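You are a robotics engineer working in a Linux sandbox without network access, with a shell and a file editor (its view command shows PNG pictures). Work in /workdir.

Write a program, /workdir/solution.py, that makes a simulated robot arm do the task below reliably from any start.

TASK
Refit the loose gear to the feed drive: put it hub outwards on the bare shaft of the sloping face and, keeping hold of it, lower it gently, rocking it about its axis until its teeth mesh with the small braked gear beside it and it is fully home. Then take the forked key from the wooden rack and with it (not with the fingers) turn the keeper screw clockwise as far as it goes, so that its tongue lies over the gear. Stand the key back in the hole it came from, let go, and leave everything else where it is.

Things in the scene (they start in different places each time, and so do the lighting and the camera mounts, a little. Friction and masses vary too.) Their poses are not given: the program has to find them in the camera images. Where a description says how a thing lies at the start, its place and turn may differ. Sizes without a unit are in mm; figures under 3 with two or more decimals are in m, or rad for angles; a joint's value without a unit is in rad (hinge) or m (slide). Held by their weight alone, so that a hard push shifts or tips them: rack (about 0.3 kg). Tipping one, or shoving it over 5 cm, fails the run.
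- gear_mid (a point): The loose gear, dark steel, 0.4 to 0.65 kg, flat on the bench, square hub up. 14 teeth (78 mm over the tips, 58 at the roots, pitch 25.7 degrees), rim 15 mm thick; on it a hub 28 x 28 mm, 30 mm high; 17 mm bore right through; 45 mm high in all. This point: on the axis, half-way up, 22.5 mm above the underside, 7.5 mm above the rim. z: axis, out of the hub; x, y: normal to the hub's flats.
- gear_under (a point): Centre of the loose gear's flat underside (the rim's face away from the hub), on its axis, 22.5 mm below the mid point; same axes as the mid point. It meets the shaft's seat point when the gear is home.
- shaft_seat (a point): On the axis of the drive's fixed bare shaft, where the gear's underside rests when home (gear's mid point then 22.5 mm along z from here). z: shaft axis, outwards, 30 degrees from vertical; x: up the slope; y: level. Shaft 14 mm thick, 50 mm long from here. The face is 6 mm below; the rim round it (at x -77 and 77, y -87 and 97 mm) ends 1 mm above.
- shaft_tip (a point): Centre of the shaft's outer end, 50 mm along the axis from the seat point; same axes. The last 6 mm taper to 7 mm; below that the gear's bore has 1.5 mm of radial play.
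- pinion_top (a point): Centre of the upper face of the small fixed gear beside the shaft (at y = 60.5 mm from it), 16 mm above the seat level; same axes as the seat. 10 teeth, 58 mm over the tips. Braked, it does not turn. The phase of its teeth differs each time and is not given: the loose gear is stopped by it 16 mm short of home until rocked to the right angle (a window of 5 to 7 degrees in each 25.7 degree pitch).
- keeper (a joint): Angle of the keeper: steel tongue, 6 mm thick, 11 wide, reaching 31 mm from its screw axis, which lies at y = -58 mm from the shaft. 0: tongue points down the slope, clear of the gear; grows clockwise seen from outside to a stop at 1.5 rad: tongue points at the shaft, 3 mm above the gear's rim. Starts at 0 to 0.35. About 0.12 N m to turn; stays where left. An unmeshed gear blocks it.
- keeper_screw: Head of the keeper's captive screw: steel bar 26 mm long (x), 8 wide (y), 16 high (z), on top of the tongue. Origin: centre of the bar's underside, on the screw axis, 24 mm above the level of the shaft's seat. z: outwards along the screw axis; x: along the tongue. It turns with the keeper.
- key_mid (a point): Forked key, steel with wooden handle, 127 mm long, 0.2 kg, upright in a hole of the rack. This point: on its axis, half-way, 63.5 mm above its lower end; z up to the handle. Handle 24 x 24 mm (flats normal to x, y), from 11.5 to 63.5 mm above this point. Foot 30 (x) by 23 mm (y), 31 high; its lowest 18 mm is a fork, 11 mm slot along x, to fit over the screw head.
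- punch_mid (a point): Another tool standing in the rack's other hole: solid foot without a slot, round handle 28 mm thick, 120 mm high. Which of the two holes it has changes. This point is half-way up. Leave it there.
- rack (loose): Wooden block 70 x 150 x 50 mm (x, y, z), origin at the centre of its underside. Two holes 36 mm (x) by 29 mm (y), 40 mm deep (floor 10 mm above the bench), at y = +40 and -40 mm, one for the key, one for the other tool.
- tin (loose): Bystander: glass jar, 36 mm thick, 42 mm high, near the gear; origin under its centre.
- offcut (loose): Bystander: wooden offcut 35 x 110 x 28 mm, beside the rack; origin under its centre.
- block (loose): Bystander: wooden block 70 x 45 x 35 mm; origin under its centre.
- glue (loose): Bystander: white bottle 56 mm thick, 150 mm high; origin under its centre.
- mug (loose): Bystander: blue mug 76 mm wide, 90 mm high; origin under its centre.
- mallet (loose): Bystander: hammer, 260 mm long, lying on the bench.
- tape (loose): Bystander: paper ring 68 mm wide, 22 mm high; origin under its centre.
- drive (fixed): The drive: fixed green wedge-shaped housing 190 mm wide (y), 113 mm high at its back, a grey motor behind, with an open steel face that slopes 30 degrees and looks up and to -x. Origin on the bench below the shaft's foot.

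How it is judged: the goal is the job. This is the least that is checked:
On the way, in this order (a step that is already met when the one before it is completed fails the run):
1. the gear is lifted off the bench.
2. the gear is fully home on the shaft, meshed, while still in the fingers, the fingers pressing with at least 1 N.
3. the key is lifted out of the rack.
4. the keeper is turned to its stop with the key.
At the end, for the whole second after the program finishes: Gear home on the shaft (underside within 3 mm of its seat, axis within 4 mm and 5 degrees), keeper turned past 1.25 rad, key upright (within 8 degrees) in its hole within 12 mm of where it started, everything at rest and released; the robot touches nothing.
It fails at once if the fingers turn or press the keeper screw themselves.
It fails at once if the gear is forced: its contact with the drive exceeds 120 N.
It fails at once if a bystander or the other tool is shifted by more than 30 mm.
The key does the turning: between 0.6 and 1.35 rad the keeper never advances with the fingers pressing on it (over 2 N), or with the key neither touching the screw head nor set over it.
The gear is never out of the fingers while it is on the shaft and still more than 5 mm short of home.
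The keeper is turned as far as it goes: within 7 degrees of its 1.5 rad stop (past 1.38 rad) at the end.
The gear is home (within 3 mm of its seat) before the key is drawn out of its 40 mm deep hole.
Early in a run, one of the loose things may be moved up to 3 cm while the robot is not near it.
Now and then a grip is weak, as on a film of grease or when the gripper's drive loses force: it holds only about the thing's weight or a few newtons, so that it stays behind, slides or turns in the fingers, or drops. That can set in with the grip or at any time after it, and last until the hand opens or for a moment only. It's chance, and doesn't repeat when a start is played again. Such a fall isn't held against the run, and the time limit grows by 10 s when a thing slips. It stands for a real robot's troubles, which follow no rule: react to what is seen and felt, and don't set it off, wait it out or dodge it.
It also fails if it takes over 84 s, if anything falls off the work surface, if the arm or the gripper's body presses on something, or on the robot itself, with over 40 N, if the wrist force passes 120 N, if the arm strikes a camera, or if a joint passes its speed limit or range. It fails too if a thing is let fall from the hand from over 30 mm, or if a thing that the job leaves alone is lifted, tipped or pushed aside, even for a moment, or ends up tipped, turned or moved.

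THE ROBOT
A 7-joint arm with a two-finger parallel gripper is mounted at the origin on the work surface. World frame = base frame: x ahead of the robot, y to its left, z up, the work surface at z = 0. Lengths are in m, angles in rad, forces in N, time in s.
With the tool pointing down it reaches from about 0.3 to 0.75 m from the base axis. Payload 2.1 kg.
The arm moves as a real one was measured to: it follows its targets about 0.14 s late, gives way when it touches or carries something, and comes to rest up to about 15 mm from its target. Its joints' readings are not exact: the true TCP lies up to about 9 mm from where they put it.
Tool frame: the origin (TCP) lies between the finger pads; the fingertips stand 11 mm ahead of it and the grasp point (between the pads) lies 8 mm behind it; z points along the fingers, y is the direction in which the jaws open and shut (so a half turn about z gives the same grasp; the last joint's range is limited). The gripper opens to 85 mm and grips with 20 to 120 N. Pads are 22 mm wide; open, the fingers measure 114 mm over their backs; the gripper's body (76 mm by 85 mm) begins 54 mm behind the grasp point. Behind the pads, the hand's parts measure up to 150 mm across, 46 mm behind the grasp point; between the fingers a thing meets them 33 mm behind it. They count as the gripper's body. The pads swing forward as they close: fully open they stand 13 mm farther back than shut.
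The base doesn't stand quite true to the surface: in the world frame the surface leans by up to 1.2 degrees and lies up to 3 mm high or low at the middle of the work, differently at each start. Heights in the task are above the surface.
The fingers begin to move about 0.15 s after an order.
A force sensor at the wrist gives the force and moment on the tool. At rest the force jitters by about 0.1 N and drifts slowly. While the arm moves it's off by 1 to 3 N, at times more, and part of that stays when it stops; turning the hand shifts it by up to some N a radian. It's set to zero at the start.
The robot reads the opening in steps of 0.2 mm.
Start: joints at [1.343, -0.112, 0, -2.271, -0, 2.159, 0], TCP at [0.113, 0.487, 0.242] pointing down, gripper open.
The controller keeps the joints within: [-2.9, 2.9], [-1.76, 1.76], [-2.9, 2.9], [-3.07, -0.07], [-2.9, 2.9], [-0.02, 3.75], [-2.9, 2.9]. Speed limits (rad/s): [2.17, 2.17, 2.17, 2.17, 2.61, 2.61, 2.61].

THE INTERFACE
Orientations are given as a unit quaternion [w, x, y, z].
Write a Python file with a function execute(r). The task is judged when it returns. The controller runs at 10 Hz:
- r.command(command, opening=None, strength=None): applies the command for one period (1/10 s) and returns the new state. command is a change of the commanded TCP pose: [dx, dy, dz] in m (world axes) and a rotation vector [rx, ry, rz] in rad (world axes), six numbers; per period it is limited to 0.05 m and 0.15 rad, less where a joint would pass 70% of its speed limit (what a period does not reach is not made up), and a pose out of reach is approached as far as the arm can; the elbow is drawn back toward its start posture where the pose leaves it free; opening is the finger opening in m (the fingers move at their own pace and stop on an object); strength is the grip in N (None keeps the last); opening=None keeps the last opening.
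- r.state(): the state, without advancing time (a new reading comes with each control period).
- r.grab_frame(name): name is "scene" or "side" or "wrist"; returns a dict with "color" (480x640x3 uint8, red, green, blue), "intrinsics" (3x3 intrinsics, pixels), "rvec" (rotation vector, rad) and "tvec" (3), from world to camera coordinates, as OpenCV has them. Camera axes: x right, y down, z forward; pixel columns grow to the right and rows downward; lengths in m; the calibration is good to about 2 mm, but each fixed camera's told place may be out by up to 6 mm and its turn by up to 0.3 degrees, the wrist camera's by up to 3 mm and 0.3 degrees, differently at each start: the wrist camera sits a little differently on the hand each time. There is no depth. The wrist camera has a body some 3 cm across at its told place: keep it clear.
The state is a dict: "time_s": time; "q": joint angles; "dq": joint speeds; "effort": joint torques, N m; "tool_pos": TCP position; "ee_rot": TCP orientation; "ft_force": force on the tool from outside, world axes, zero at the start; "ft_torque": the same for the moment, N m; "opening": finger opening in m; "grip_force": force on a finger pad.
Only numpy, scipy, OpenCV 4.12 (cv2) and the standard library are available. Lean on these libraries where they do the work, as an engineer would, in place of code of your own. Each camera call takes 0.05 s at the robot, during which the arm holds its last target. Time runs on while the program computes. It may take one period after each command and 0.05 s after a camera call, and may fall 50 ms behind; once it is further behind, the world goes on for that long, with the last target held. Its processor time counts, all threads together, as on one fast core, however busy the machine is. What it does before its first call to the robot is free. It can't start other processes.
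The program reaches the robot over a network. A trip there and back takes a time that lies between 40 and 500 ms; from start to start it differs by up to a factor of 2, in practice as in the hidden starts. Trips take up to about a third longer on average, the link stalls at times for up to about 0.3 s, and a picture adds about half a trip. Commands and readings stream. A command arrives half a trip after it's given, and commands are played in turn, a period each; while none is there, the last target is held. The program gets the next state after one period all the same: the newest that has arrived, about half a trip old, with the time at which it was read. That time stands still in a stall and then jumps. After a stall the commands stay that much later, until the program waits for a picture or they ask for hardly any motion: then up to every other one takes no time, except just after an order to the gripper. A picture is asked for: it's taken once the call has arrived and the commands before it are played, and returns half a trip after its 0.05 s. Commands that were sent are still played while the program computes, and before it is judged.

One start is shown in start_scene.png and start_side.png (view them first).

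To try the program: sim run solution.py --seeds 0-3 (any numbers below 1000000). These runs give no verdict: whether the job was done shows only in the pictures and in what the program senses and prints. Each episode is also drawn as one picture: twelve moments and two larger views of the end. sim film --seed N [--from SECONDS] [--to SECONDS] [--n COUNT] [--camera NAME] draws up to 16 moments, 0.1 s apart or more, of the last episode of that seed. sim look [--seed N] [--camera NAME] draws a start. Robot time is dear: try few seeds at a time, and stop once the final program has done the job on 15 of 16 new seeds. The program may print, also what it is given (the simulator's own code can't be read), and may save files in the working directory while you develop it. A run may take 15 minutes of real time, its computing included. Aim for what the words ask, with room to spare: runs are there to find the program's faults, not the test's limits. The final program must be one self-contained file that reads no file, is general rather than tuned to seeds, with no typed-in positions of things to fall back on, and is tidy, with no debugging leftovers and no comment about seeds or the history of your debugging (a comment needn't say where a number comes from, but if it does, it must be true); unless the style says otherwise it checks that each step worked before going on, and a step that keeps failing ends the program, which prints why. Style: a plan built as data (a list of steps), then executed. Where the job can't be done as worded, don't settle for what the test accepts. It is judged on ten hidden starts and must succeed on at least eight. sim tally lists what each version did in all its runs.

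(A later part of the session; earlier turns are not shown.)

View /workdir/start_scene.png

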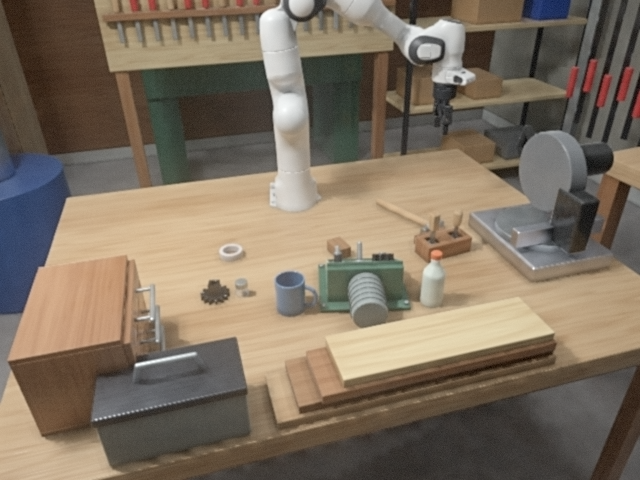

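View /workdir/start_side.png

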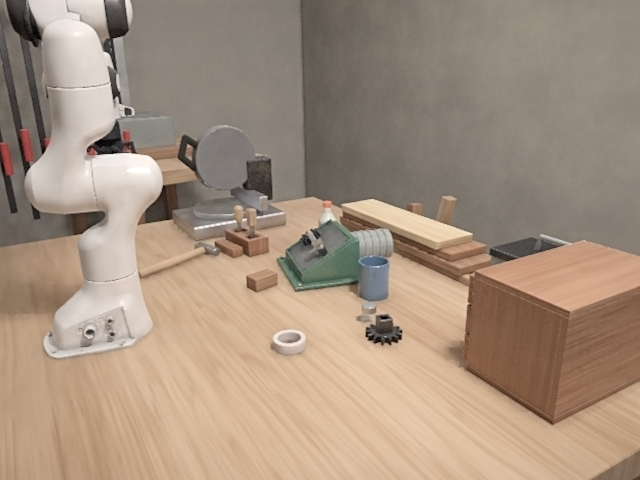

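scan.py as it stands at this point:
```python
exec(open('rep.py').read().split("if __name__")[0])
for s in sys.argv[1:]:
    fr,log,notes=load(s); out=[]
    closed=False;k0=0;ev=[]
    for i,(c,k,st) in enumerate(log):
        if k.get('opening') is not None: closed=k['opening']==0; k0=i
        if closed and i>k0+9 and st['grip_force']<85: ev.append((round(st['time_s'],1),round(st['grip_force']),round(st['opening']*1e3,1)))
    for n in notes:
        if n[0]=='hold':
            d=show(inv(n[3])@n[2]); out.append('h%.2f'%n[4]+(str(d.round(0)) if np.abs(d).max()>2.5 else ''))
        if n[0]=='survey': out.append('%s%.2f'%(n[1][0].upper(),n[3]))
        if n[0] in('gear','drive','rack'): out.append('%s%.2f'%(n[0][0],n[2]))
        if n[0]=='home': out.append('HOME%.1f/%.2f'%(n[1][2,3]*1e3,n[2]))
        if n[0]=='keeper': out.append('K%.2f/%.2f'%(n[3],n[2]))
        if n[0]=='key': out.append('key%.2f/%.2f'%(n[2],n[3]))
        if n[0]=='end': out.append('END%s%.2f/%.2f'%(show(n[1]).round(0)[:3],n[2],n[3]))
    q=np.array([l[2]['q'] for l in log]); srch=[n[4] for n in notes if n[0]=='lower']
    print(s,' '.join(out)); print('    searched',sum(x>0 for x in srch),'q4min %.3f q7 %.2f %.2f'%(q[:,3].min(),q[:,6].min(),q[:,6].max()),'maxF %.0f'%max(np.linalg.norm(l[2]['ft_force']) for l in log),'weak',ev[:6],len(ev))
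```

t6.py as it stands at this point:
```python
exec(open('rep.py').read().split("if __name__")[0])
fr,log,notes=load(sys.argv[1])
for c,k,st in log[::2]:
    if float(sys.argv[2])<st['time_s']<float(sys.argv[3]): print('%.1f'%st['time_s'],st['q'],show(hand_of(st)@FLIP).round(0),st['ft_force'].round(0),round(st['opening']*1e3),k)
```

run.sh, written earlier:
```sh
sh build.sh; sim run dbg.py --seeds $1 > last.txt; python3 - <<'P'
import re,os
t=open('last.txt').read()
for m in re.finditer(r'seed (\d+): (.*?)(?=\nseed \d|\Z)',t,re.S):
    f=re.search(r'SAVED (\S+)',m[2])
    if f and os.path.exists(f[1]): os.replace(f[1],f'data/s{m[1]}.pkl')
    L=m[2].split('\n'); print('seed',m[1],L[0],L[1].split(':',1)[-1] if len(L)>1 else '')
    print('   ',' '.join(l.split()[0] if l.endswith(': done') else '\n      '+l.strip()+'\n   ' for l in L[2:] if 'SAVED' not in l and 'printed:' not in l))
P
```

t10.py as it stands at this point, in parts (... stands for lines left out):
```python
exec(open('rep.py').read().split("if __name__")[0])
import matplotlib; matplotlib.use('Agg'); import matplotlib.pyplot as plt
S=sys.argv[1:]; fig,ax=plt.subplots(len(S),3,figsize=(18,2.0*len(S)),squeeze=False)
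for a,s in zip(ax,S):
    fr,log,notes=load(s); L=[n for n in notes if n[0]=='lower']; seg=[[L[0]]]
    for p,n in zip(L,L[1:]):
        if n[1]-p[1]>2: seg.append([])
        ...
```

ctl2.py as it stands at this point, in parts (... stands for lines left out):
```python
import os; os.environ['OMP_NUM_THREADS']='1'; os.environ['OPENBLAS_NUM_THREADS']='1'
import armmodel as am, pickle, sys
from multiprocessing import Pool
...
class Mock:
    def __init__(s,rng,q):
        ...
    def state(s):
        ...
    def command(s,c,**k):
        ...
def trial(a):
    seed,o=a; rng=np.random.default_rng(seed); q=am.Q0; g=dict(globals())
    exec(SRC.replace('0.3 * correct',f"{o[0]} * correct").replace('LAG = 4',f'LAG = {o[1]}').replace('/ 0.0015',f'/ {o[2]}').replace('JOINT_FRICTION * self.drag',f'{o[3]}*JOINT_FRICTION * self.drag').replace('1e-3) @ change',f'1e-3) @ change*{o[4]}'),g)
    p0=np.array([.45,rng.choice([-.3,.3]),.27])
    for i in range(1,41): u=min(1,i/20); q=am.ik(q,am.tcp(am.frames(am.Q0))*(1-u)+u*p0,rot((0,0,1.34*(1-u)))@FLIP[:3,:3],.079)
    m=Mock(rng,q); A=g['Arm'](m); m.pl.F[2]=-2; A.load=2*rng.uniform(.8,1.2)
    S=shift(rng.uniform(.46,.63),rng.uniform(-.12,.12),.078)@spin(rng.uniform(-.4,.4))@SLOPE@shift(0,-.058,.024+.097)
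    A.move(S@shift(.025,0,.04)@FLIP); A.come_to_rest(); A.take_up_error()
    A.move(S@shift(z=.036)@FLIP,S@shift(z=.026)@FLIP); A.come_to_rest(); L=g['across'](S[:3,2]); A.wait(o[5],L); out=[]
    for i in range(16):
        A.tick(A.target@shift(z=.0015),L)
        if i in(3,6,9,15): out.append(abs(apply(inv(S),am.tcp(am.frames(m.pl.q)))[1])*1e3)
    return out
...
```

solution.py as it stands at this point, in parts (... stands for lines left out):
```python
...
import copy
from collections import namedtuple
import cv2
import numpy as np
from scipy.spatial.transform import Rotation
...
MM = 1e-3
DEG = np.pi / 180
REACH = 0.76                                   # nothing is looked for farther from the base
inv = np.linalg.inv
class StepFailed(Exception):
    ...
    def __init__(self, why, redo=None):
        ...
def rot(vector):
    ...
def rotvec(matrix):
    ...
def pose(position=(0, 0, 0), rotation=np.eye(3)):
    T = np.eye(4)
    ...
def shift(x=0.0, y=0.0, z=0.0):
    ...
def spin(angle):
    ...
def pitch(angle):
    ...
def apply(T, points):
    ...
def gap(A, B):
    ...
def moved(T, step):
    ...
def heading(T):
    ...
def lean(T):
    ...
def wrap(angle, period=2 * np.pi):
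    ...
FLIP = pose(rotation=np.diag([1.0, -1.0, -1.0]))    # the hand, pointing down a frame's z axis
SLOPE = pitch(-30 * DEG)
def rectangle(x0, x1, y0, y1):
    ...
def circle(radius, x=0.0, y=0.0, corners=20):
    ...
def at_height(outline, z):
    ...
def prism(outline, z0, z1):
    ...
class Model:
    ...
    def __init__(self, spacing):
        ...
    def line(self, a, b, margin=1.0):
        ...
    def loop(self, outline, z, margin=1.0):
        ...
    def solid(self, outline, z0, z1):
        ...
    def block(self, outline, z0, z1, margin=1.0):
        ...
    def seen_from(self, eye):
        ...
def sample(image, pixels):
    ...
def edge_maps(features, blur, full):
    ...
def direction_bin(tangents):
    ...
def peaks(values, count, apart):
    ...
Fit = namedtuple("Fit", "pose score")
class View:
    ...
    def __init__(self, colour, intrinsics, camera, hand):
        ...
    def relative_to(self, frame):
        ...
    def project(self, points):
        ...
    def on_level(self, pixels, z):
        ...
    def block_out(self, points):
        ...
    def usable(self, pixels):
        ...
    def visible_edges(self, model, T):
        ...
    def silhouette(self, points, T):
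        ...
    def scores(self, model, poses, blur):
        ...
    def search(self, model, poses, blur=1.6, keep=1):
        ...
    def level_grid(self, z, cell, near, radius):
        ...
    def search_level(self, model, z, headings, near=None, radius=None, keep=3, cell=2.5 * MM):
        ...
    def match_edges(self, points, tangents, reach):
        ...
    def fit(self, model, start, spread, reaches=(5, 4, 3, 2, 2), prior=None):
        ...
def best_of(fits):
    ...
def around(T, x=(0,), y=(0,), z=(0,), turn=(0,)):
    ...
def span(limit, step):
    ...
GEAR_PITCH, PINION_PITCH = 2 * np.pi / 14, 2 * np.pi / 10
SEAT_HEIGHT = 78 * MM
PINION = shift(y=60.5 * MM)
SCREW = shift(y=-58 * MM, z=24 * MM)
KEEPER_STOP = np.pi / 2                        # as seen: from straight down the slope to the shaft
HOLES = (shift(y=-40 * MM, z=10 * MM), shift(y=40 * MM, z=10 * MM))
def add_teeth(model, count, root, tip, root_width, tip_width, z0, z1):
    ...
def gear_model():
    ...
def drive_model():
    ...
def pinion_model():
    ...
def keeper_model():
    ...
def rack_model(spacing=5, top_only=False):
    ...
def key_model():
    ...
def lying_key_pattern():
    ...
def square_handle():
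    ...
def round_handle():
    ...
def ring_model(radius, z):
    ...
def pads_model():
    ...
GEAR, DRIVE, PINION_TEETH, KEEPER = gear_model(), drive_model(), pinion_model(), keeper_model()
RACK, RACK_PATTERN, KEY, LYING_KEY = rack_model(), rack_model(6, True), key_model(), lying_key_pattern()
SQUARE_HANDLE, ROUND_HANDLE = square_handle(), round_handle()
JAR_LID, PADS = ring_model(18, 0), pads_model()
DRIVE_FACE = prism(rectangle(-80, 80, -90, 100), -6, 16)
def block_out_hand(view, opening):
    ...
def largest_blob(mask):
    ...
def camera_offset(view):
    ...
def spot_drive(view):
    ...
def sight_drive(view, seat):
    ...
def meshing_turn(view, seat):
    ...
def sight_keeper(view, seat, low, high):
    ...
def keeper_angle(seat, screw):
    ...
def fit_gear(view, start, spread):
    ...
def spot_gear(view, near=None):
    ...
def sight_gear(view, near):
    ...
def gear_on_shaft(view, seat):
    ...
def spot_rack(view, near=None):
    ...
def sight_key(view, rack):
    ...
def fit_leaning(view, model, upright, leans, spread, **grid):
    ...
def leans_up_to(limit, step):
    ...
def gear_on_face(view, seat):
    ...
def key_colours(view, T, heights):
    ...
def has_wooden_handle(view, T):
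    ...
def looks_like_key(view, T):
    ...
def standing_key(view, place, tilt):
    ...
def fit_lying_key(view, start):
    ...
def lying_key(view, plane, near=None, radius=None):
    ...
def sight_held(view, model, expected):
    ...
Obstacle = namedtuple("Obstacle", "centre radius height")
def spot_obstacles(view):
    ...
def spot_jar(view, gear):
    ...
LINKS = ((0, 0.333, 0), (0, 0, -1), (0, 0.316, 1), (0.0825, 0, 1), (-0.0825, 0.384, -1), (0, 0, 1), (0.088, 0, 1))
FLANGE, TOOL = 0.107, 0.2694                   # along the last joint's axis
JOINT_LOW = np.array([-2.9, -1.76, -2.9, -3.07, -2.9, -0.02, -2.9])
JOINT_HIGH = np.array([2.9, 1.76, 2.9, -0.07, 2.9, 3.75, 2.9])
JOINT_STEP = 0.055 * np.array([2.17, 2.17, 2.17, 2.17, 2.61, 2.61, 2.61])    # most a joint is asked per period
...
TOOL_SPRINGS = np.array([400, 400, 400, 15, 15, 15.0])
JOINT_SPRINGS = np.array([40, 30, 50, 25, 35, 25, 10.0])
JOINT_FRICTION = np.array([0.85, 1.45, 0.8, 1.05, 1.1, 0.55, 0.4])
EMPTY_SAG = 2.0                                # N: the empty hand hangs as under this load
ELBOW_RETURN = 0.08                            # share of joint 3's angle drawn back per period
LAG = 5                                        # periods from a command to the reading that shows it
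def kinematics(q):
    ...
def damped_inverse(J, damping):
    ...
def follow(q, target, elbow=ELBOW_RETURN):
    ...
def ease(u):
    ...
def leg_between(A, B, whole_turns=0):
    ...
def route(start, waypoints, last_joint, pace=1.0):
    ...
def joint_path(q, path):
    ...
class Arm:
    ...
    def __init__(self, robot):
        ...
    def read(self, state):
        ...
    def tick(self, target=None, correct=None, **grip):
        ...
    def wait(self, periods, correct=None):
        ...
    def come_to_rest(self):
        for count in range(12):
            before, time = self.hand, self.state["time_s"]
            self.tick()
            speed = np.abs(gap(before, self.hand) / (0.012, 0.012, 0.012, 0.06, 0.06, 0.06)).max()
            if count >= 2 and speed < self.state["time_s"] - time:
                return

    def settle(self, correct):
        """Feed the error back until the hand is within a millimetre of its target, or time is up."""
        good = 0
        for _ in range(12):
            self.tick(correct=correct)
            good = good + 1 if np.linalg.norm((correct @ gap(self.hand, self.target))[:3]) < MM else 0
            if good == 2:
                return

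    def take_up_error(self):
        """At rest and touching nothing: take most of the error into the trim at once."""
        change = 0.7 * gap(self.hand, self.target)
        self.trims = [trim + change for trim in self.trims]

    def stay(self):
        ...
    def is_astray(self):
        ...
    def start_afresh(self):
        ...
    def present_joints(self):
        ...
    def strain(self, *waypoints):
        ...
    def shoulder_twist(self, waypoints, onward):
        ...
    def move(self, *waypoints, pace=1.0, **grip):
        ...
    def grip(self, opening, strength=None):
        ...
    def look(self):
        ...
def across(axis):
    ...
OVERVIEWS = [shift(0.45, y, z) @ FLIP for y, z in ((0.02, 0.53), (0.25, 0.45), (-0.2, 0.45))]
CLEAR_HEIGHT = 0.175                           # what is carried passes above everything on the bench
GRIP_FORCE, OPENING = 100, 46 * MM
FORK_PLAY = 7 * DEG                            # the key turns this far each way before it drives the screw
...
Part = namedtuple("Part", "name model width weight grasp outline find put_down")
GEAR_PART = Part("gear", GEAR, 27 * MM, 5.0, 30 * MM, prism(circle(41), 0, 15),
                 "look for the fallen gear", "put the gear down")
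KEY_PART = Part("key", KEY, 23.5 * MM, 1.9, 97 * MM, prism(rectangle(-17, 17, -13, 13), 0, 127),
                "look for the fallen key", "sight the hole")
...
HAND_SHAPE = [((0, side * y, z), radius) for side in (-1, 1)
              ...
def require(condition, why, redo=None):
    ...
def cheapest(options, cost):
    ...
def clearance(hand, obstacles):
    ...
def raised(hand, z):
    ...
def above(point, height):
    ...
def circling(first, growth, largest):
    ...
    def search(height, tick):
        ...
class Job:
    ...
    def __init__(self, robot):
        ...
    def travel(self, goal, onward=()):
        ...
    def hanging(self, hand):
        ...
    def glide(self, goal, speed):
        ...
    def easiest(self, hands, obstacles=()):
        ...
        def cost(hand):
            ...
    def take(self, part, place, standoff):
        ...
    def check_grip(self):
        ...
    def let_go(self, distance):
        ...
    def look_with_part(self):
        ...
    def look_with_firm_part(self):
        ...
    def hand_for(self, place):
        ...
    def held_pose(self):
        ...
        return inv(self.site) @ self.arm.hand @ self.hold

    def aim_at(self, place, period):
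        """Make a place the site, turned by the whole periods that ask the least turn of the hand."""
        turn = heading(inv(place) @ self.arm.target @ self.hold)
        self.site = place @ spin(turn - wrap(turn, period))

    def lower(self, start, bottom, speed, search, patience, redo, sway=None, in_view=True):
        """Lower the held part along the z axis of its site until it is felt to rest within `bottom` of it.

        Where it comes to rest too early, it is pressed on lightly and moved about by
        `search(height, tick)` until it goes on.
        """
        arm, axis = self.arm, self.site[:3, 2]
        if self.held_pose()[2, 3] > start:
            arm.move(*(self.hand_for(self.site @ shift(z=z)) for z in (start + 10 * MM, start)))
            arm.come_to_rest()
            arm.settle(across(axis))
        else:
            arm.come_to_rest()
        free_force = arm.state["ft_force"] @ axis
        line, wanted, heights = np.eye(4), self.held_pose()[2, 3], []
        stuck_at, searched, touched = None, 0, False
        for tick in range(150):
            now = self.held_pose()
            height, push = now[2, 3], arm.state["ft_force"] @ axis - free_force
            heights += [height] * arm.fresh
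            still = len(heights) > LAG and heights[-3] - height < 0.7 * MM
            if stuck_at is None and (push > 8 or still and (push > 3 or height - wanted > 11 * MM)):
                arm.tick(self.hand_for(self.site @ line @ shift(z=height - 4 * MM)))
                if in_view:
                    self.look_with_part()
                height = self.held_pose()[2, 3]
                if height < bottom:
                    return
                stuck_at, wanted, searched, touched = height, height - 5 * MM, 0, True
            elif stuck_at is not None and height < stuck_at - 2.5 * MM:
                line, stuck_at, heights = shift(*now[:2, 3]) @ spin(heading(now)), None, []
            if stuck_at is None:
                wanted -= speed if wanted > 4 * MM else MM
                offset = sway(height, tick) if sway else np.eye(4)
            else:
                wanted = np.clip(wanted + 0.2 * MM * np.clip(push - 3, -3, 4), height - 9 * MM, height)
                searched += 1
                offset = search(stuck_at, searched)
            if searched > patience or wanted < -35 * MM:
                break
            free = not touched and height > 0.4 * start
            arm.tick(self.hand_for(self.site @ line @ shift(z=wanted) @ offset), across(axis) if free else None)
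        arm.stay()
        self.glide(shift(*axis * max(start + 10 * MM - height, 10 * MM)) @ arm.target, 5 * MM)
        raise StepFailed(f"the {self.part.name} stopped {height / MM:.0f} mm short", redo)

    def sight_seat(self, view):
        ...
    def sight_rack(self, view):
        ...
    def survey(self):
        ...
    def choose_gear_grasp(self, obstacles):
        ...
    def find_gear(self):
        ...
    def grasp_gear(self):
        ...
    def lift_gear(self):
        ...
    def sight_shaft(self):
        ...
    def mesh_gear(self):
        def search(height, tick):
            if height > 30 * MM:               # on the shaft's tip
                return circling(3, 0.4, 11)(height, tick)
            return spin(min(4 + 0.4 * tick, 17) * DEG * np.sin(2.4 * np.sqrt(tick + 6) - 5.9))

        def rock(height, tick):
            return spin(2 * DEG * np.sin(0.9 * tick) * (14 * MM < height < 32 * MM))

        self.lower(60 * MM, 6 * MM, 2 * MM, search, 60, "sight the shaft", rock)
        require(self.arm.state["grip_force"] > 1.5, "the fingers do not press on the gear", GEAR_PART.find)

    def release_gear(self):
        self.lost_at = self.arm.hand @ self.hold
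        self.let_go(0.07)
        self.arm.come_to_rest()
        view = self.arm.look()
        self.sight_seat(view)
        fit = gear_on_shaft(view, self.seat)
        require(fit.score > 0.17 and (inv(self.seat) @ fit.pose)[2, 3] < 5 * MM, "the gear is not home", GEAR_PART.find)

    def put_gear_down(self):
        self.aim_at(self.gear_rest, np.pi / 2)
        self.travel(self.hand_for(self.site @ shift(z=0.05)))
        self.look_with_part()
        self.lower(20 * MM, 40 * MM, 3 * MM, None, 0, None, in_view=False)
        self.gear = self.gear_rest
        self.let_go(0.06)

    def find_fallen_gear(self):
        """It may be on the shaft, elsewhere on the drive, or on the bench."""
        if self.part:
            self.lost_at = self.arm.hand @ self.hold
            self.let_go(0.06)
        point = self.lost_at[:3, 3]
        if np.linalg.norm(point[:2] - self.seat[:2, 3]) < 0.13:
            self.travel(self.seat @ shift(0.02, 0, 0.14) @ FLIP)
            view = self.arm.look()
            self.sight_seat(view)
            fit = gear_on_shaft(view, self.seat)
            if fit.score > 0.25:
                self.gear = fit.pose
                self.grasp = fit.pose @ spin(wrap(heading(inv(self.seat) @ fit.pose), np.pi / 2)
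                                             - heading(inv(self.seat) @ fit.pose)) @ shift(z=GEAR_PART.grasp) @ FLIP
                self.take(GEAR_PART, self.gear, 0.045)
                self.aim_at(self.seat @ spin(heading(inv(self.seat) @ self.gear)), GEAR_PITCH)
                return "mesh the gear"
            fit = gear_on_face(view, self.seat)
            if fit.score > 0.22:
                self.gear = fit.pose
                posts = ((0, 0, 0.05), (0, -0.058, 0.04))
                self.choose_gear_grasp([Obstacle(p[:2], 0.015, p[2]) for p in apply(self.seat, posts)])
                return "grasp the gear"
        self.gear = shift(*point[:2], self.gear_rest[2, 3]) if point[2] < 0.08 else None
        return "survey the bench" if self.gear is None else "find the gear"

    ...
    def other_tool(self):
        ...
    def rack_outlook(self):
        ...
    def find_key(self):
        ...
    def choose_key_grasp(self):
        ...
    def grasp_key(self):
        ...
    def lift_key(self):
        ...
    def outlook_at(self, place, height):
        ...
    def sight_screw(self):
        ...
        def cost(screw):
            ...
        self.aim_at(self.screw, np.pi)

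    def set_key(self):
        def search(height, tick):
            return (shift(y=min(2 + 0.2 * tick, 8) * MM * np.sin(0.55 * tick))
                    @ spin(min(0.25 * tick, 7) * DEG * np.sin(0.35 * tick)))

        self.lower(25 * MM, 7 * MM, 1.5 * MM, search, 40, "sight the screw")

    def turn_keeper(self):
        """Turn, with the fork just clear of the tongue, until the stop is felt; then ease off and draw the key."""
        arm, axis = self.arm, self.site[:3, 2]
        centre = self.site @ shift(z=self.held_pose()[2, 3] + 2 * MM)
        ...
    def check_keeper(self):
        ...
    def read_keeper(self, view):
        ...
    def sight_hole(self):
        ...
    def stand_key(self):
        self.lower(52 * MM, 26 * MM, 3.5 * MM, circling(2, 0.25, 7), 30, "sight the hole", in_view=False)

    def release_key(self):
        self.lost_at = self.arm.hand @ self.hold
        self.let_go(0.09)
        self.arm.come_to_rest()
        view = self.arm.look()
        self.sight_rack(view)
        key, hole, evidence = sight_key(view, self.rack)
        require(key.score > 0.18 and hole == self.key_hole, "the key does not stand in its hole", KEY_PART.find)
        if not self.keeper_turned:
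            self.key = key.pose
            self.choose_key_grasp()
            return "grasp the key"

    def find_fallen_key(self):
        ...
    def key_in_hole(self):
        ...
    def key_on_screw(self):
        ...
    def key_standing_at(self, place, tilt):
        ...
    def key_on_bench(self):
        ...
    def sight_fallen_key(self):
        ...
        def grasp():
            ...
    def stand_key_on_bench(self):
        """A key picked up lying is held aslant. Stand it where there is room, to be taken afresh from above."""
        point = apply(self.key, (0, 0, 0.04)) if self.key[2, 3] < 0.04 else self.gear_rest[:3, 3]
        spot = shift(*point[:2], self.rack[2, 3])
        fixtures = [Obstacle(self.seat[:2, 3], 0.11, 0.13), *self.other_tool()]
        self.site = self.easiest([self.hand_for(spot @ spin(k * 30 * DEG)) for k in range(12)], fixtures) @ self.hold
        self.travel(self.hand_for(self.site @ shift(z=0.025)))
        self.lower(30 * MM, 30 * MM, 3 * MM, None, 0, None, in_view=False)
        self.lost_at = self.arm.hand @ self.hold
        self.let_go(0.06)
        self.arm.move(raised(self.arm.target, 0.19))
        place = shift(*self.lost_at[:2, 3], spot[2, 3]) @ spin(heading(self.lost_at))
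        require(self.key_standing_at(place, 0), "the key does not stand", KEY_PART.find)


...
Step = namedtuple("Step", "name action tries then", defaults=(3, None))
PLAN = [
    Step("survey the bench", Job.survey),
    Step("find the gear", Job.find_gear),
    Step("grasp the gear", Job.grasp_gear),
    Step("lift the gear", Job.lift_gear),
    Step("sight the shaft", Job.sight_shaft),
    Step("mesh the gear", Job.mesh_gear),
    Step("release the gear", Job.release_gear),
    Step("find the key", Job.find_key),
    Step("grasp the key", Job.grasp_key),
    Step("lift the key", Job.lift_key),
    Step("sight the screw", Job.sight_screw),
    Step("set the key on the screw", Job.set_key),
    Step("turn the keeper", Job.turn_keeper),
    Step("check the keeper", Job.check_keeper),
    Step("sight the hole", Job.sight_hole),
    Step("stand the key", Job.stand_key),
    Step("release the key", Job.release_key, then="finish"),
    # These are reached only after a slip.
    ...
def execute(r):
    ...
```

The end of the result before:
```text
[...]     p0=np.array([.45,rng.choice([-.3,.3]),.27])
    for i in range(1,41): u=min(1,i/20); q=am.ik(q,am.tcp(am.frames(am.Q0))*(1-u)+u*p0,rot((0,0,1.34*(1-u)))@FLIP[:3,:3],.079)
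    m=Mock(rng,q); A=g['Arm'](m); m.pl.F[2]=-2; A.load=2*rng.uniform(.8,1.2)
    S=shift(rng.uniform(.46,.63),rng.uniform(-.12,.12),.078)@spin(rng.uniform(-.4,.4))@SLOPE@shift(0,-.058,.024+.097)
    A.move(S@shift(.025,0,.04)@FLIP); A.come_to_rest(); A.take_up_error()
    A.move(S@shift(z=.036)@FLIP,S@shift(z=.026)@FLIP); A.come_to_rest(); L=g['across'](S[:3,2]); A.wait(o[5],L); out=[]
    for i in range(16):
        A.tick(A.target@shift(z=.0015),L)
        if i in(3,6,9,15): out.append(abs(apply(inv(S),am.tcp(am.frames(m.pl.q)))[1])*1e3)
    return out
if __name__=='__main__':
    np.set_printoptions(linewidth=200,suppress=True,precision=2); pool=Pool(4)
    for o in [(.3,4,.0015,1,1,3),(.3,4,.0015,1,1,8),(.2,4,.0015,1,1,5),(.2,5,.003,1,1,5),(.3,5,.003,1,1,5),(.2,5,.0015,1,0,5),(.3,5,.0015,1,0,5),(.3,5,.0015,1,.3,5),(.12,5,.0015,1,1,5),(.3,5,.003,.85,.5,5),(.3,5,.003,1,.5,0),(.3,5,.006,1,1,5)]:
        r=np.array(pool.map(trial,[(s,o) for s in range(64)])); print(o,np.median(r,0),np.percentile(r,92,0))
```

```bash
cd /workdir && cat > t10.py <<'P'
exec(open('rep.py').read().split("if __name__")[0])
S=sys.argv[1:]; ims=[]
for s in S:
    fr,log,notes=load(s); L=[n for n in notes if n[0]=='lower']; seg=[[L[0]]]
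    for p,n in zip(L,L[1:]):
        if n[1]-p[1]>2: seg.append([])
        seg[-1].append(n)
    seg=(seg[:1]+seg[-2:] if len(seg)>2 else seg); seg+=[None]*(3-len(seg))
    for g in seg:
        im=np.full((200,600,3),255,'u1'); ims.append(im)
        for v in range(-4,8,2): cv2.line(im,(0,120-16*v),(600,120-16*v),(220,220,220) if v else (120,120,120))
        cv2.putText(im,s,(5,195),0,.6,(0,0,0))
        if not g: continue
        t=np.array([n[1] for n in g]); t-=t[0]; x=np.array([show(n[2]) for n in g])
        for y,c in ((x[:,0],(0,0,255)),(x[:,1],(0,160,0)),(x[:,2]/10,(0,0,0)),(x[:,5],(255,0,255)),(np.array([n[5]/2 for n in g]),(255,200,0))):
            cv2.polylines(im,[np.int32(np.c_[t*100,120-16*y])],False,c,1,cv2.LINE_AA)
tile(ims,3)
P
python3 t10.py 11 20 22 25 621 23 924
```

View /workdir/m.png

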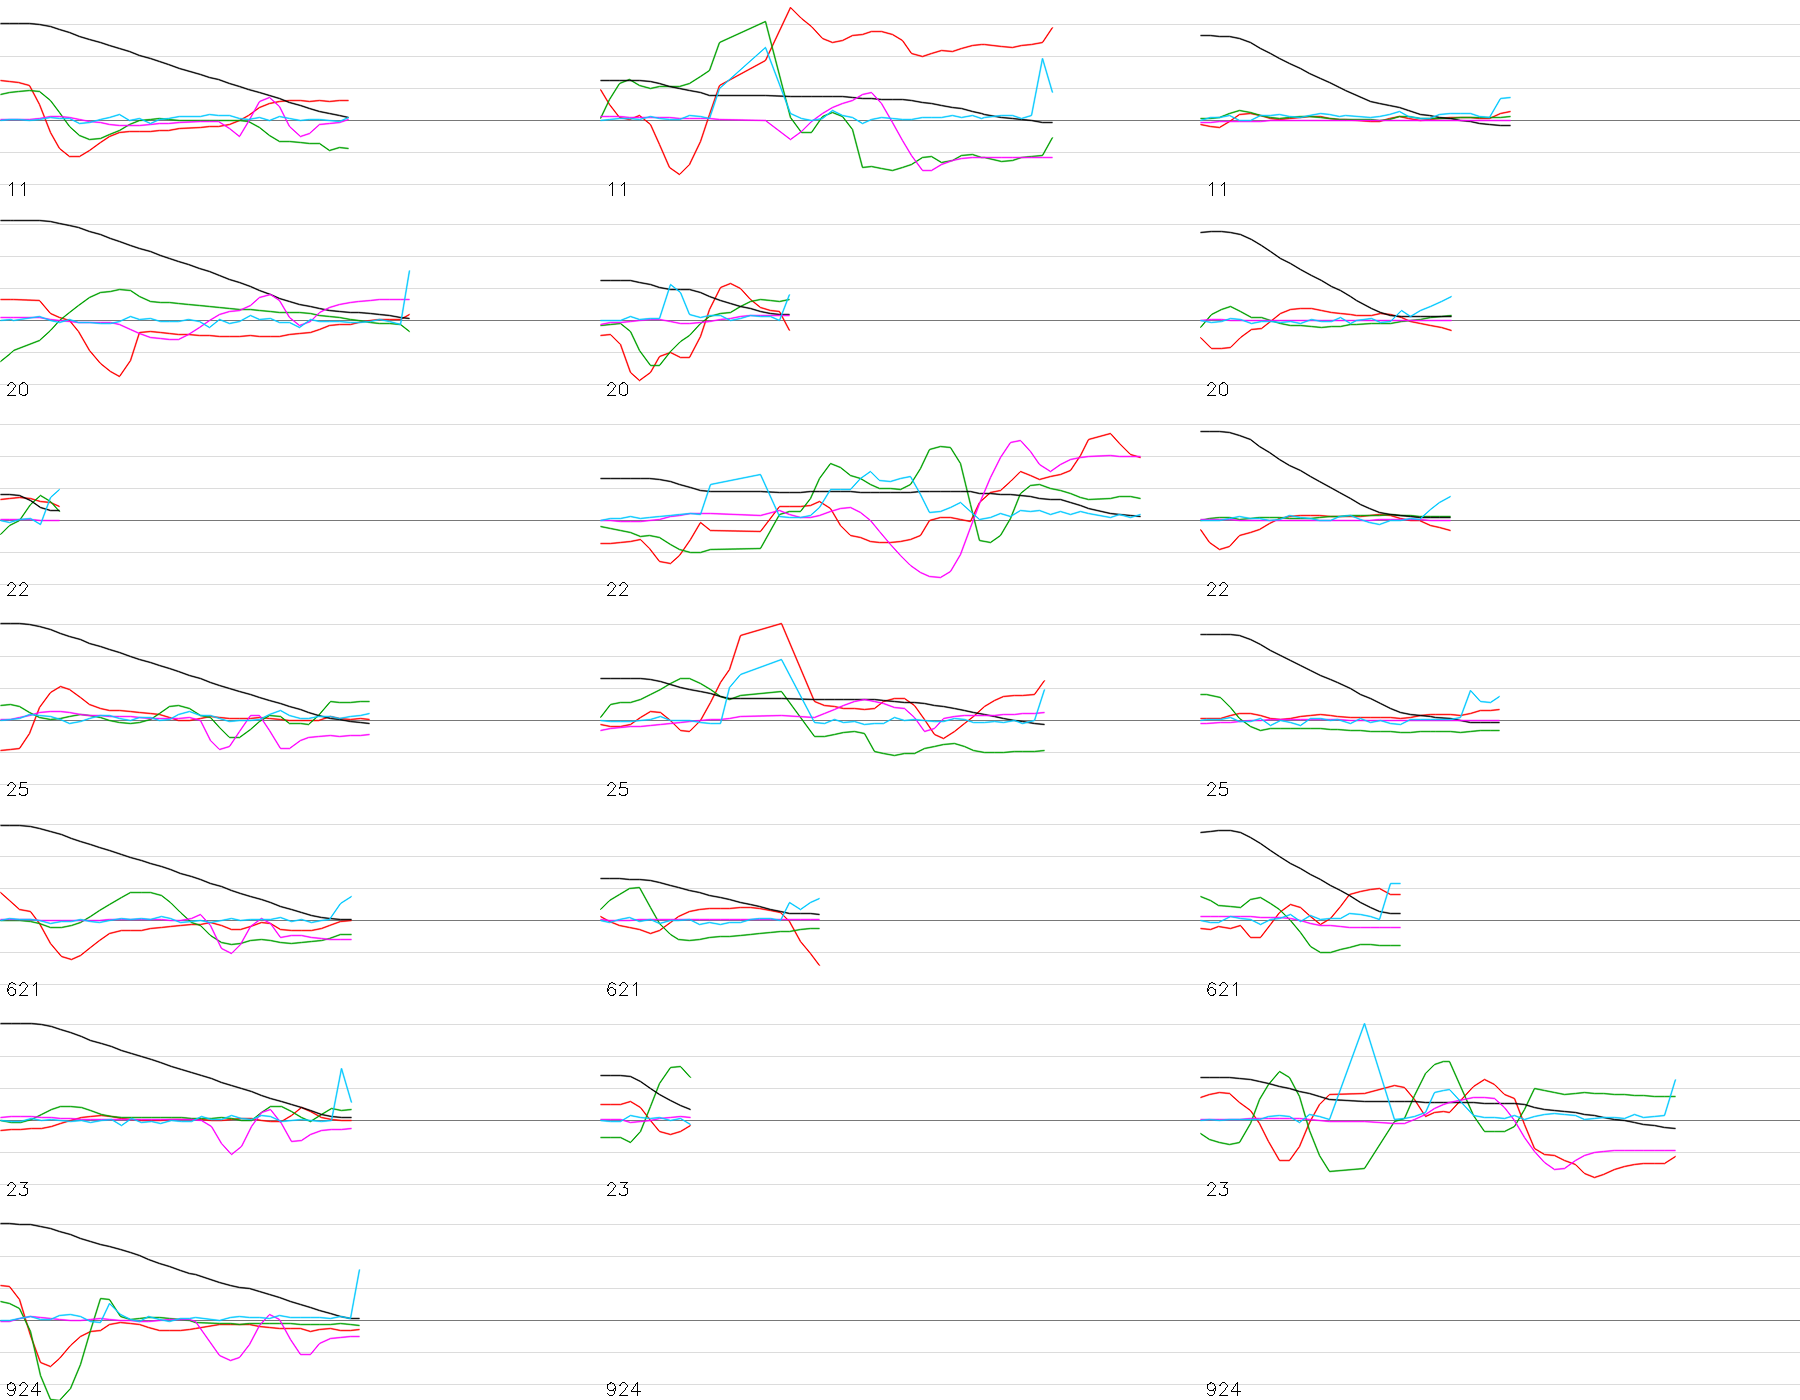

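```bash
cd /workdir && cat > ctl3.py <<'P'
exec(open('ctl2.py').read().split("def trial")[0])
PF['f']=np.array([.85,1.45,.8,1.05,1.1,.55,.41])
def trial(a):
    seed,o=a; mode,top,speed,gain,fs,cg,wait=o; rng=np.random.default_rng(seed); q=am.Q0; g=dict(globals())
    exec(SRC.replace('0.3 * correct',f"{gain} * correct").replace('JOINT_FRICTION * self.drag',f'{fs}*JOINT_FRICTION * self.drag').replace('1e-3) @ change',f'1e-3) @ change*{cg}'),g)
    p0=np.array([.45,rng.choice([-.3,.3]),.27])
    for i in range(1,41): u=min(1,i/20); q=am.ik(q,am.tcp(am.frames(am.Q0))*(1-u)+u*p0,rot((0,0,1.34*(1-u)))@FLIP[:3,:3],.079)
    m=Mock(rng,q); A=g['Arm'](m); m.pl.F[2]=-2; A.load=2*rng.uniform(.8,1.2)
    S=shift(rng.uniform(.52,.63),rng.uniform(-.12,.12),.078)@spin(rng.uniform(-.4,.4))@SLOPE@shift(0,-.058,.024+.097)
    A.move(S@shift(.025,0,.04)@FLIP); A.come_to_rest(); A.take_up_error(); t0=m.t; L=g['across'](S[:3,2])
    if mode=='A':
        A.move(S@shift(z=.035)@FLIP,S@shift(z=.025)@FLIP); A.come_to_rest(); A.settle(L); wait=0
    else: A.move(S@shift(z=top*MM)@FLIP)
    for i in range(60):
        A.tick(A.target@shift(z=speed*MM),L if i>=wait else None)
        p=apply(inv(S),am.tcp(am.frames(m.pl.q)))*1e3
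        if p[2]<17: break
    return abs(p[0]),abs(p[1]),m.t-t0
if __name__=='__main__':
    np.set_printoptions(linewidth=200,suppress=True,precision=2); pool=Pool(4)
    for o in eval(sys.argv[1]):
        r=np.array(pool.map(trial,[(s,o) for s in range(64)])); print(o,np.median(r,0),np.percentile(r,92,0),flush=True)
P
time python3 ctl3.py "[('A',25,1.5,.3,1,1,0),('A',25,1.5,.3,1,0,0),('B',40,1.5,.3,1,1,5),('B',40,1.5,.3,1,0,5),('B',40,1.5,.3,1,0,8),('B',45,1.5,.3,1,0,8),('B',50,2,.3,1,0,8),('B',50,1.5,.3,1,0,8),('B',50,1.5,.3,1,1,8),('B',50,1.5,.2,1,0,8),('B',45,1.5,.3,.85,0,8),('B',45,1.5,.4,1,0,10)]"
```

```text
('A', 25, 1.5, 0.3, 1, 1, 0) [1.26 0.6  2.9 ] [2.97 1.85 3.1 ]
('A', 25, 1.5, 0.3, 1, 0, 0) [1.28 0.61 2.9 ] [2.97 1.93 3.1 ]
('B', 40, 1.5, 0.3, 1, 1, 5) [0.4  0.25 2.1 ] [2.43 1.73 2.2 ]
('B', 40, 1.5, 0.3, 1, 0, 5) [0.36 0.23 2.1 ] [2.36 1.74 2.2 ]
('B', 40, 1.5, 0.3, 1, 0, 8) [0.29 0.33 2.1 ] [1.39 1.35 2.2 ]
('B', 45, 1.5, 0.3, 1, 0, 8) [0.2  0.21 2.5 ] [1.38 1.3  2.6 ]
('B', 50, 2, 0.3, 1, 0, 8) [0.38 0.32 2.3 ] [2.09 1.53 2.3 ]
('B', 50, 1.5, 0.3, 1, 0, 8) [0.24 0.17 2.8 ] [1.76 1.15 2.9 ]
('B', 50, 1.5, 0.3, 1, 1, 8) [0.24 0.14 2.8 ] [1.8  0.87 2.9 ]
('B', 50, 1.5, 0.2, 1, 0, 8) [0.23 0.23 2.8 ] [1.48 1.04 2.9 ]
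('B', 45, 1.5, 0.3, 0.85, 0, 8) [0.64 0.25 2.5 ] [2.77 1.57 2.6 ]
('B', 45, 1.5, 0.4, 1, 0, 10) [0.18 0.18 2.5 ] [0.76 1.11 2.5 ]

real	1m3.398s
user	3m55.377s
sys	0m0.237s
```

```bash
cd /workdir && python3 - <<'P'
exec(open('ed.py').read())
between(e,"    def lower(self","            if stuck_at is None and (push",'''    def lower(self, top, bottom, speed, search, patience, redo, sway=None, in_view=True):
        """Lower the held part along the z axis of its site until it is felt to rest within `bottom` of it.

        It may first touch at the height `top`, and gets a steady run-up to there, since the arm is truest
        when it keeps moving. Where it comes to rest too early, it is pressed on lightly and moved about by
        `search(height, tick)` until it goes on.
        """
        arm, axis = self.arm, self.site[:3, 2]
        free_force, wanted = arm.state["ft_force"] @ axis, self.held_pose()[2, 3]
        if wanted > top:
            wanted = max(wanted, top + 30 * MM)
            arm.move(self.hand_for(self.site @ shift(z=wanted)))
        line, heights, stuck_at, searched, touched = np.eye(4), [], None, 0, False
        for tick in range(150):
            now = self.held_pose()
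            height, push = now[2, 3], arm.state["ft_force"] @ axis - free_force
            heights += [height] * arm.fresh
            still = height < top + 12 * MM and len(heights) > LAG and heights[-3] - height < 0.7 * MM
''')
sub(e,"free = not touched and height > 0.4 * start","free = not touched and height > top / 2 and tick > 8")
sub(e,"max(start + 10 * MM - height, 10 * MM)","max(top + 20 * MM - height, 10 * MM)")
sub(e,"self.lower(60 * MM, 6 * MM, 2 * MM","self.lower(52 * MM, 6 * MM, 2 * MM")
sub(e,"self.lower(20 * MM, 40 * MM, 3 * MM","self.lower(0, 40 * MM, 3 * MM")
sub(e,"self.lower(25 * MM, 7 * MM, 1.5 * MM","self.lower(16 * MM, 7 * MM, 1.5 * MM")
sub(e,"self.lower(52 * MM, 26 * MM, 3.5 * MM","self.lower(40 * MM, 26 * MM, 3 * MM")
sub(e,"self.lower(30 * MM, 30 * MM, 3 * MM","self.lower(0, 30 * MM, 3 * MM")
sub(e,"self.site @ shift(z=0.025)))","self.site @ shift(z=0.03)))")
between(d,"    def settle(self","    def take_up_error","")
sub(e,'''                self.aim_at(self.seat @ spin(heading(inv(self.seat) @ self.gear)), GEAR_PITCH)
''','''                self.arm.come_to_rest()
                self.aim_at(self.seat @ spin(heading(inv(self.seat) @ self.gear)), GEAR_PITCH)
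''')
P
sh run.sh 11,22,30; python3 scan.py 11 22 30; python3 t10.py 11 22 30; sim tally | tail -2
```

View /workdir/m.png

```text
seed 11 ran (59.17 s, 4.84 s of it while the program computed)  {'wrist_N': 40.61, 'joint_speed': 0.65}
    3.2 6.3 9.2 10.6 15.1 21.0 23.2 25.7 28.7 30.5 33.7 40.6 44.5 45.8 50.6 55.4 57.6 
      the gear is home, the keeper is at its stop and the key stands in its hole
   
seed 22 ran (57.96 s, 4.87 s of it while the program computed)  {'wrist_N': 7.89, 'joint_speed': 0.54}
    3.1 6.9 11.1 12.7 18.9 24.6 26.7 28.9 31.7 33.5 36.2 41.1 45.1 46.4 49.6 54.2 56.4 
      the gear is home, the keeper is at its stop and the key stands in its hole
   
seed 30 ran (56.01 s, 4.33 s of it while the program computed)  {'wrist_N': 7.23, 'joint_speed': 0.71}
    3.0 6.2 8.8 10.3 13.2 20.3 22.8 25.7 28.6 30.4 33.2 38.1 42.3 43.6 47.6 52.3 54.4 
      the gear is home, the keeper is at its stop and the key stands in its hole
   
11 S0.48 R0.59 G0.55 g0.44 h0.53 h0.50 d0.59 h0.41 d0.58 HOME-1.0/0.45 r0.56 key0.58/0.47 h0.48 h0.44 d0.59 K0.38/0.54 h0.44 h0.39 h0.50 d0.62 K1.59/0.44 h0.38 r0.58 r0.60 END[-3.  1.  0.]0.51/0.46
    searched 29 q4min -3.064 q7 -0.66 2.79 maxF 35 weak [] 0
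22 S0.44 R0.55 G0.54 g0.47 h0.54 h0.52[ 1.  0. -3. -0.  1.  0.] d0.56 h0.41 d0.56 HOME-1.9/0.45 r0.61 key0.30/0.31 h0.43 h0.51 d0.56 K0.35/0.53 h0.36 h0.38 d0.57 K1.56/0.53 h0.37 r0.62 r0.64 END[ 3. -1.  0.]0.47/0.50
    searched 0 q4min -2.783 q7 -1.49 1.51 maxF 20 weak [] 0
30 S0.48 R0.69 G0.53 g0.45 h0.45 h0.43 d0.54 h0.35 d0.56 HOME-1.1/0.45 r0.72 key0.57/0.40 h0.48 h0.43 d0.55 K0.39/0.47 h0.41 h0.47 d0.59 K1.59/0.62 h0.46 r0.74 r0.70 END[-1.  1. -0.]0.44/0.38
    searched 0 q4min -2.791 q7 -1.09 1.18 maxF 7 weak [] 0
version 20, dbg.py: 3 runs, on seeds 11,22,30; peak wrist force 41 N, highest fall 1 mm, largest shift of a thing to be left alone 2 mm
The program as it stands hasn't run.
```

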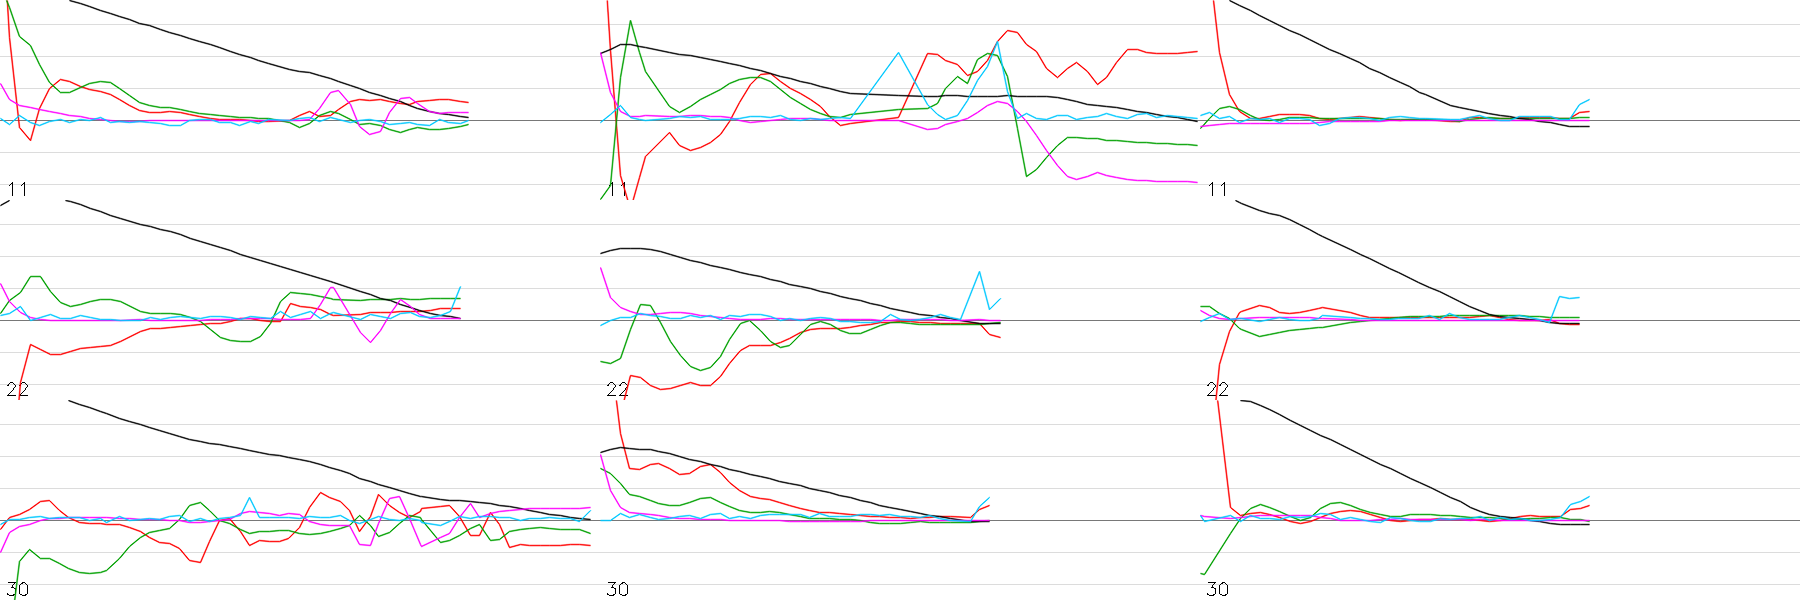

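```bash
cd /workdir && cat > t11.py <<'P'
exec(open('rep.py').read().split("if __name__")[0])
for s in sys.argv[1:]:
    fr,log,notes=load(s)
    for c,k,st in log:
        if np.linalg.norm(st['ft_force'])>14: print(s,'%.1f'%st['time_s'],st['q'],st['ft_force'].round(0),round(st['opening']*1e3))
P
python3 t11.py 11 22; python3 rep.py 11 | grep rest; python3 rep.py 30 full | awk '$1=="rest" || $1=="lower" && $2<21 && NR%3==0' | cut -c1-150;  python3 t6.py 11 19 22.5
```

```text
11 20.6 [-1.15 -0.33  1.45 -2.87 -0.42  3.34  1.07] [-19.  -3.  17.] 26
11 20.8 [-1.16 -0.33  1.45 -2.88 -0.42  3.35  1.07] [-25.  -3.  24.] 26
22 11.0 [ 0.52  0.68 -0.08 -1.71  0.08  2.39  1.48] [-5. -2. 19.] 26
rest [-1.72  0.8   4.86  5.17 -3.03 -6.93] [True] F[-0.6  0.3  0.6] q[-0.24  0.27 -0.44 -2.09  0.15  2.33 -0.43] o85.5 g0
rest [ 2.43  1.39  0.87  1.1  -7.57 -2.01] [False, True, False] F[-0.4  0.3 -5.5] q[-0.12 -0.4   0.42 -2.88 -0.39  2.97  0.84] o26.3 g102
rest [-1.69 -0.67  0.58 -1.98  1.58  4.74] [True] F[-0.6 -0.8  0.8] q[ 0.34  0.38  0.37 -1.76 -0.16  2.12  0.36] o45.9 g0
rest [ 1.46 -1.94 -0.9   0.77  1.14 -2.66] [True, False, False] F[-0.2  0.2 -2. ] q[ 0.17 -0.76  0.   -3.06 -0.44  2.8   0.93] o22.8 g98
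rest [  2.66   0.53  -4.56  -2.91   0.74 -16.54] [True] F[-0.  -0.1 -1.9] q[ 0.63 -0.98 -0.61 -3.06 -1.13  2.45  2.71] o22.8 g98
rest [-2.18  0.67  8.59  2.66  4.97  7.65] [True] F[-0.3  0.  -1.7] q[ 0.87  0.34 -0.33 -1.85  0.13  2.18  0.11] o22.8 g98
rest [ 0.6  -3.58  4.29 -8.46 -5.62  2.46] [True] F[-0.2  0.4  0.7] q[ 0.6   0.2   0.05 -2.15 -0.    2.35  0.32] o85.5 g0
rest [-1.12  4.07 -2.64 16.68 10.99 -5.39] [True, False, False] F[ 0.3  0.4 -5.1] q[ 0.36 -0.11 -0.38 -2.66 -0.03  3.1  -0.08] o28.7 g95
lower 14.100 [0.3 -2.6 80.5 -0.1 -0.1 -0.4] 0.076 0 0.037 F[-0.6 -0.5 -5.4] q[ 0.25 -0.15 -0.28 -2.76 -0.06  3.15 -0.16] o28.7 g95
lower 14.392 [1.2 -2.4 78.7 -0.3 -0.1 0.1] 0.070 0 0.221 F[-0.1  0.2 -4.9] q[ 0.26 -0.14 -0.28 -2.76 -0.05  3.17 -0.17] o28.7 g95
lower 14.700 [-0.2 -3.3 72.1 -0.3 -0.0 0.1] 0.064 0 0.279 F[ 0.3  0.1 -4.6] q[ 0.29 -0.12 -0.31 -2.75 -0.01  3.18 -0.2 ] o28.7 g95
lower 14.967 [-0.3 -3.1 66.3 -0.3 0.0 0.2] 0.058 0 -0.251 F[ 0.5  0.2 -5. ] q[ 0.33 -0.09 -0.34 -2.74  0.02  3.2  -0.23] o28.7 g95
lower 15.300 [-0.7 -1.1 59.8 -0.1 0.1 0.0] 0.052 0 0.089 F[-0.3 -0.1 -5.2] q[ 0.4  -0.07 -0.39 -2.73  0.08  3.21 -0.27] o28.7 g95
lower 15.592 [-1.5 -0.5 54.3 -0.0 0.2 -0.0] 0.046 0 0.445 F[-0.3  0.1 -4.7] q[ 0.53 -0.05 -0.51 -2.73  0.15  3.22 -0.33] o28.7 g95
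lower 15.900 [-2.6 1.1 48.9 0.3 0.1 -0.1] 0.040 0 0.168 F[ 0.2 -0.4 -4.8] q[ 0.85 -0.03 -0.81 -2.71  0.28  3.23 -0.43] o28.7 g95
lower 16.200 [0.1 -0.2 45.8 0.3 -0.3 0.0] 0.034 0 0.253 F[ 0.  -0.2 -4.8] q[ 1.31 -0.03 -1.25 -2.7   0.31  3.23 -0.47] o28.7 g95
lower 16.500 [-1.3 -0.7 42.2 0.3 -0.0 0.5] 0.028 0 0.285 F[-0.6  1.  -5. ] q[ 1.73 -0.03 -1.71 -2.7   0.17  3.24 -0.36] o28.7 g95
lower 16.783 [-1.2 -0.7 39.4 0.1 0.3 0.4] 0.022 0 0.340 F[-0.1  0.3 -4.7] q[ 2.15 -0.03 -2.13 -2.7   0.13  3.25 -0.32] o28.7 g95
lower 17.100 [1.7 -0.9 34.9 -0.1 0.0 -0.3] 0.016 0 0.253 F[ 0.1 -1.  -4.7] q[ 2.43 -0.05 -2.39 -2.69  0.19  3.27 -0.35] o28.7 g95
lower 17.392 [0.6 -0.3 28.8 -0.1 -0.2 -0.3] 0.010 0 -0.024 F[ 0.2  0.9 -5. ] q[ 2.55 -0.07 -2.49 -2.68  0.28  3.28 -0.44] o28.7 g95
lower 17.683 [1.6 -1.0 22.3 -0.1 -0.1 -0.2] 0.004 0 0.439 F[ 0.1 -1.4 -4.6] q[ 2.69 -0.1  -2.61 -2.66  0.38  3.29 -0.52] o28.7 g95
lower 18.000 [0.1 0.3 16.4 -0.1 0.1 0.1] 0.001 0 0.141 F[-0.1 -0.2 -5. ] q[ 2.75 -0.12 -2.65 -2.64  0.48  3.31 -0.61] o28.7 g95
lower 18.300 [0.9 -1.4 12.9 -0.2 0.2 -1.1] -0.002 0 -0.690 F[ 0.3 -0.1 -5.7] q[ 2.79 -0.14 -2.67 -2.63  0.55  3.31 -0.65] o28.7 g95
lower 18.600 [-1.0 -0.6 11.5 -0.1 0.4 1.0] -0.005 0 0.207 F[ 0.6 -0.  -4.5] q[ 2.79 -0.14 -2.67 -2.62  0.58  3.32 -0.71] o28.7 g95
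lower 18.900 [-0.3 -1.2 9.2 -0.2 0.5 0.6] -0.008 0 0.293 F[-0.2 -0.  -4.9] q[ 2.82 -0.16 -2.68 -2.6   0.66  3.32 -0.77] o28.7 g95
lower 19.200 [-1.6 -0.5 5.8 -0.0 0.6 0.7] -0.011 0 0.183 F[-0.1  0.8 -4.9] q[ 2.83 -0.17 -2.68 -2.59  0.71  3.33 -0.82] o28.7 g95
lower 19.500 [-1.6 -0.6 2.7 -0.0 0.6 0.7] -0.014 0 0.206 F[ 0.1  0.8 -4.7] q[ 2.83 -0.18 -2.68 -2.58  0.74  3.33 -0.85] o28.7 g95
lower 19.800 [-1.6 -0.8 0.4 -0.1 0.8 0.8] -0.017 0 1.234 F[-0.6  0.1 -4. ] q[ 2.83 -0.2  -2.67 -2.57  0.77  3.34 -0.88] o28.7 g95
rest [  4.33   2.09  -5.84  23.59  -9.36 -14.51] [True] F[0.2 0.3 0.1] q[ 0.68  0.25 -1.22 -2.11  0.26  2.19 -0.71] o45.9 g0
rest [ 0.37  1.5  -0.36  2.31  3.28  9.66] [True, False, False] F[ 0.4  0.3 -2. ] q[-0.07 -0.31 -0.03 -2.73  0.29  2.96 -0.19] o22.8 g98
rest [ 2.98  2.98 -2.46  0.63 -2.09 -5.16] [True] F[ 0.1  0.3 -1.6] q[-0.07 -0.35 -0.1  -2.78  0.31  2.94  1.11] o22.8 g98
rest [ 0.32 -0.96  8.05  6.51  9.93 -8.52] [True] F[ 0.3  0.8 -1.9] q[-0.24  0.06 -0.24 -2.21  0.04  2.32 -0.49] o22.8 g98
19.2 [-0.77 -0.33  1.08 -2.91 -0.45  3.25  1.06] [434. 117. 129.  -0. -31. -14.] [-1.  1. -5.] 26 {}
19.4 [-0.85 -0.33  1.15 -2.9  -0.45  3.27  1.08] [436. 116. 126.   0. -31. -15.] [-1.  0. -6.] 26 {}
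19.6 [-0.91 -0.33  1.21 -2.9  -0.43  3.28  1.1 ] [439. 116. 122.   0. -31. -17.] [-1. -0. -6.] 26 {}
19.8 [-0.97 -0.33  1.27 -2.89 -0.43  3.3   1.08] [440. 115. 119.   0. -31. -15.] [-0. -0. -6.] 26 {}
19.9 [-1.03 -0.33  1.33 -2.89 -0.43  3.31  1.07] [442. 115. 115.  -0. -31. -14.] [-0. -0. -6.] 26 {}
20.1 [-1.09 -0.33  1.38 -2.88 -0.42  3.32  1.07] [445. 115. 112.   0. -31. -15.] [-0.  0. -6.] 26 {}
20.3 [-1.12 -0.33  1.41 -2.88 -0.42  3.33  1.07] [446. 115. 111.   0. -31. -15.] [-1.  0. -6.] 26 {}
20.5 [-1.14 -0.33  1.44 -2.87 -0.42  3.33  1.07] [447. 115. 109.   0. -31. -15.] [-1.  0. -6.] 26 {}
20.8 [-1.16 -0.33  1.45 -2.88 -0.42  3.35  1.07] [447. 115. 109.   0. -31. -15.] [-25.  -3.  24.] 26 {}
21.3 [-1.15 -0.33  1.44 -2.88 -0.42  3.34  1.07] [445. 114. 108.   0. -31. -15.] [ 0. -0. -6.] 26 {}
21.5 [-1.12 -0.33  1.42 -2.88 -0.41  3.34  1.07] [446. 115. 111.   0. -31. -15.] [-0. -0. -0.] 46 {}
21.7 [-1.12 -0.33  1.42 -2.88 -0.41  3.34  1.07] [447. 115. 112.   0. -31. -16.] [-1.  0. -0.] 46 {}
21.9 [-1.08 -0.33  1.38 -2.88 -0.41  3.33  1.07] [447. 115. 115.   0. -32. -16.] [-0.  1. -0.] 46 {}
22.1 [-0.91 -0.33  1.22 -2.9  -0.41  3.3   1.07] [441. 114. 125.   0. -32. -16.] [-1. -0. -0.] 46 {}
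22.3 [-0.65 -0.34  0.97 -2.93 -0.41  3.23  1.05] [430. 115. 137.   0. -31. -16.] [-0.  1. -1.] 46 {}
```

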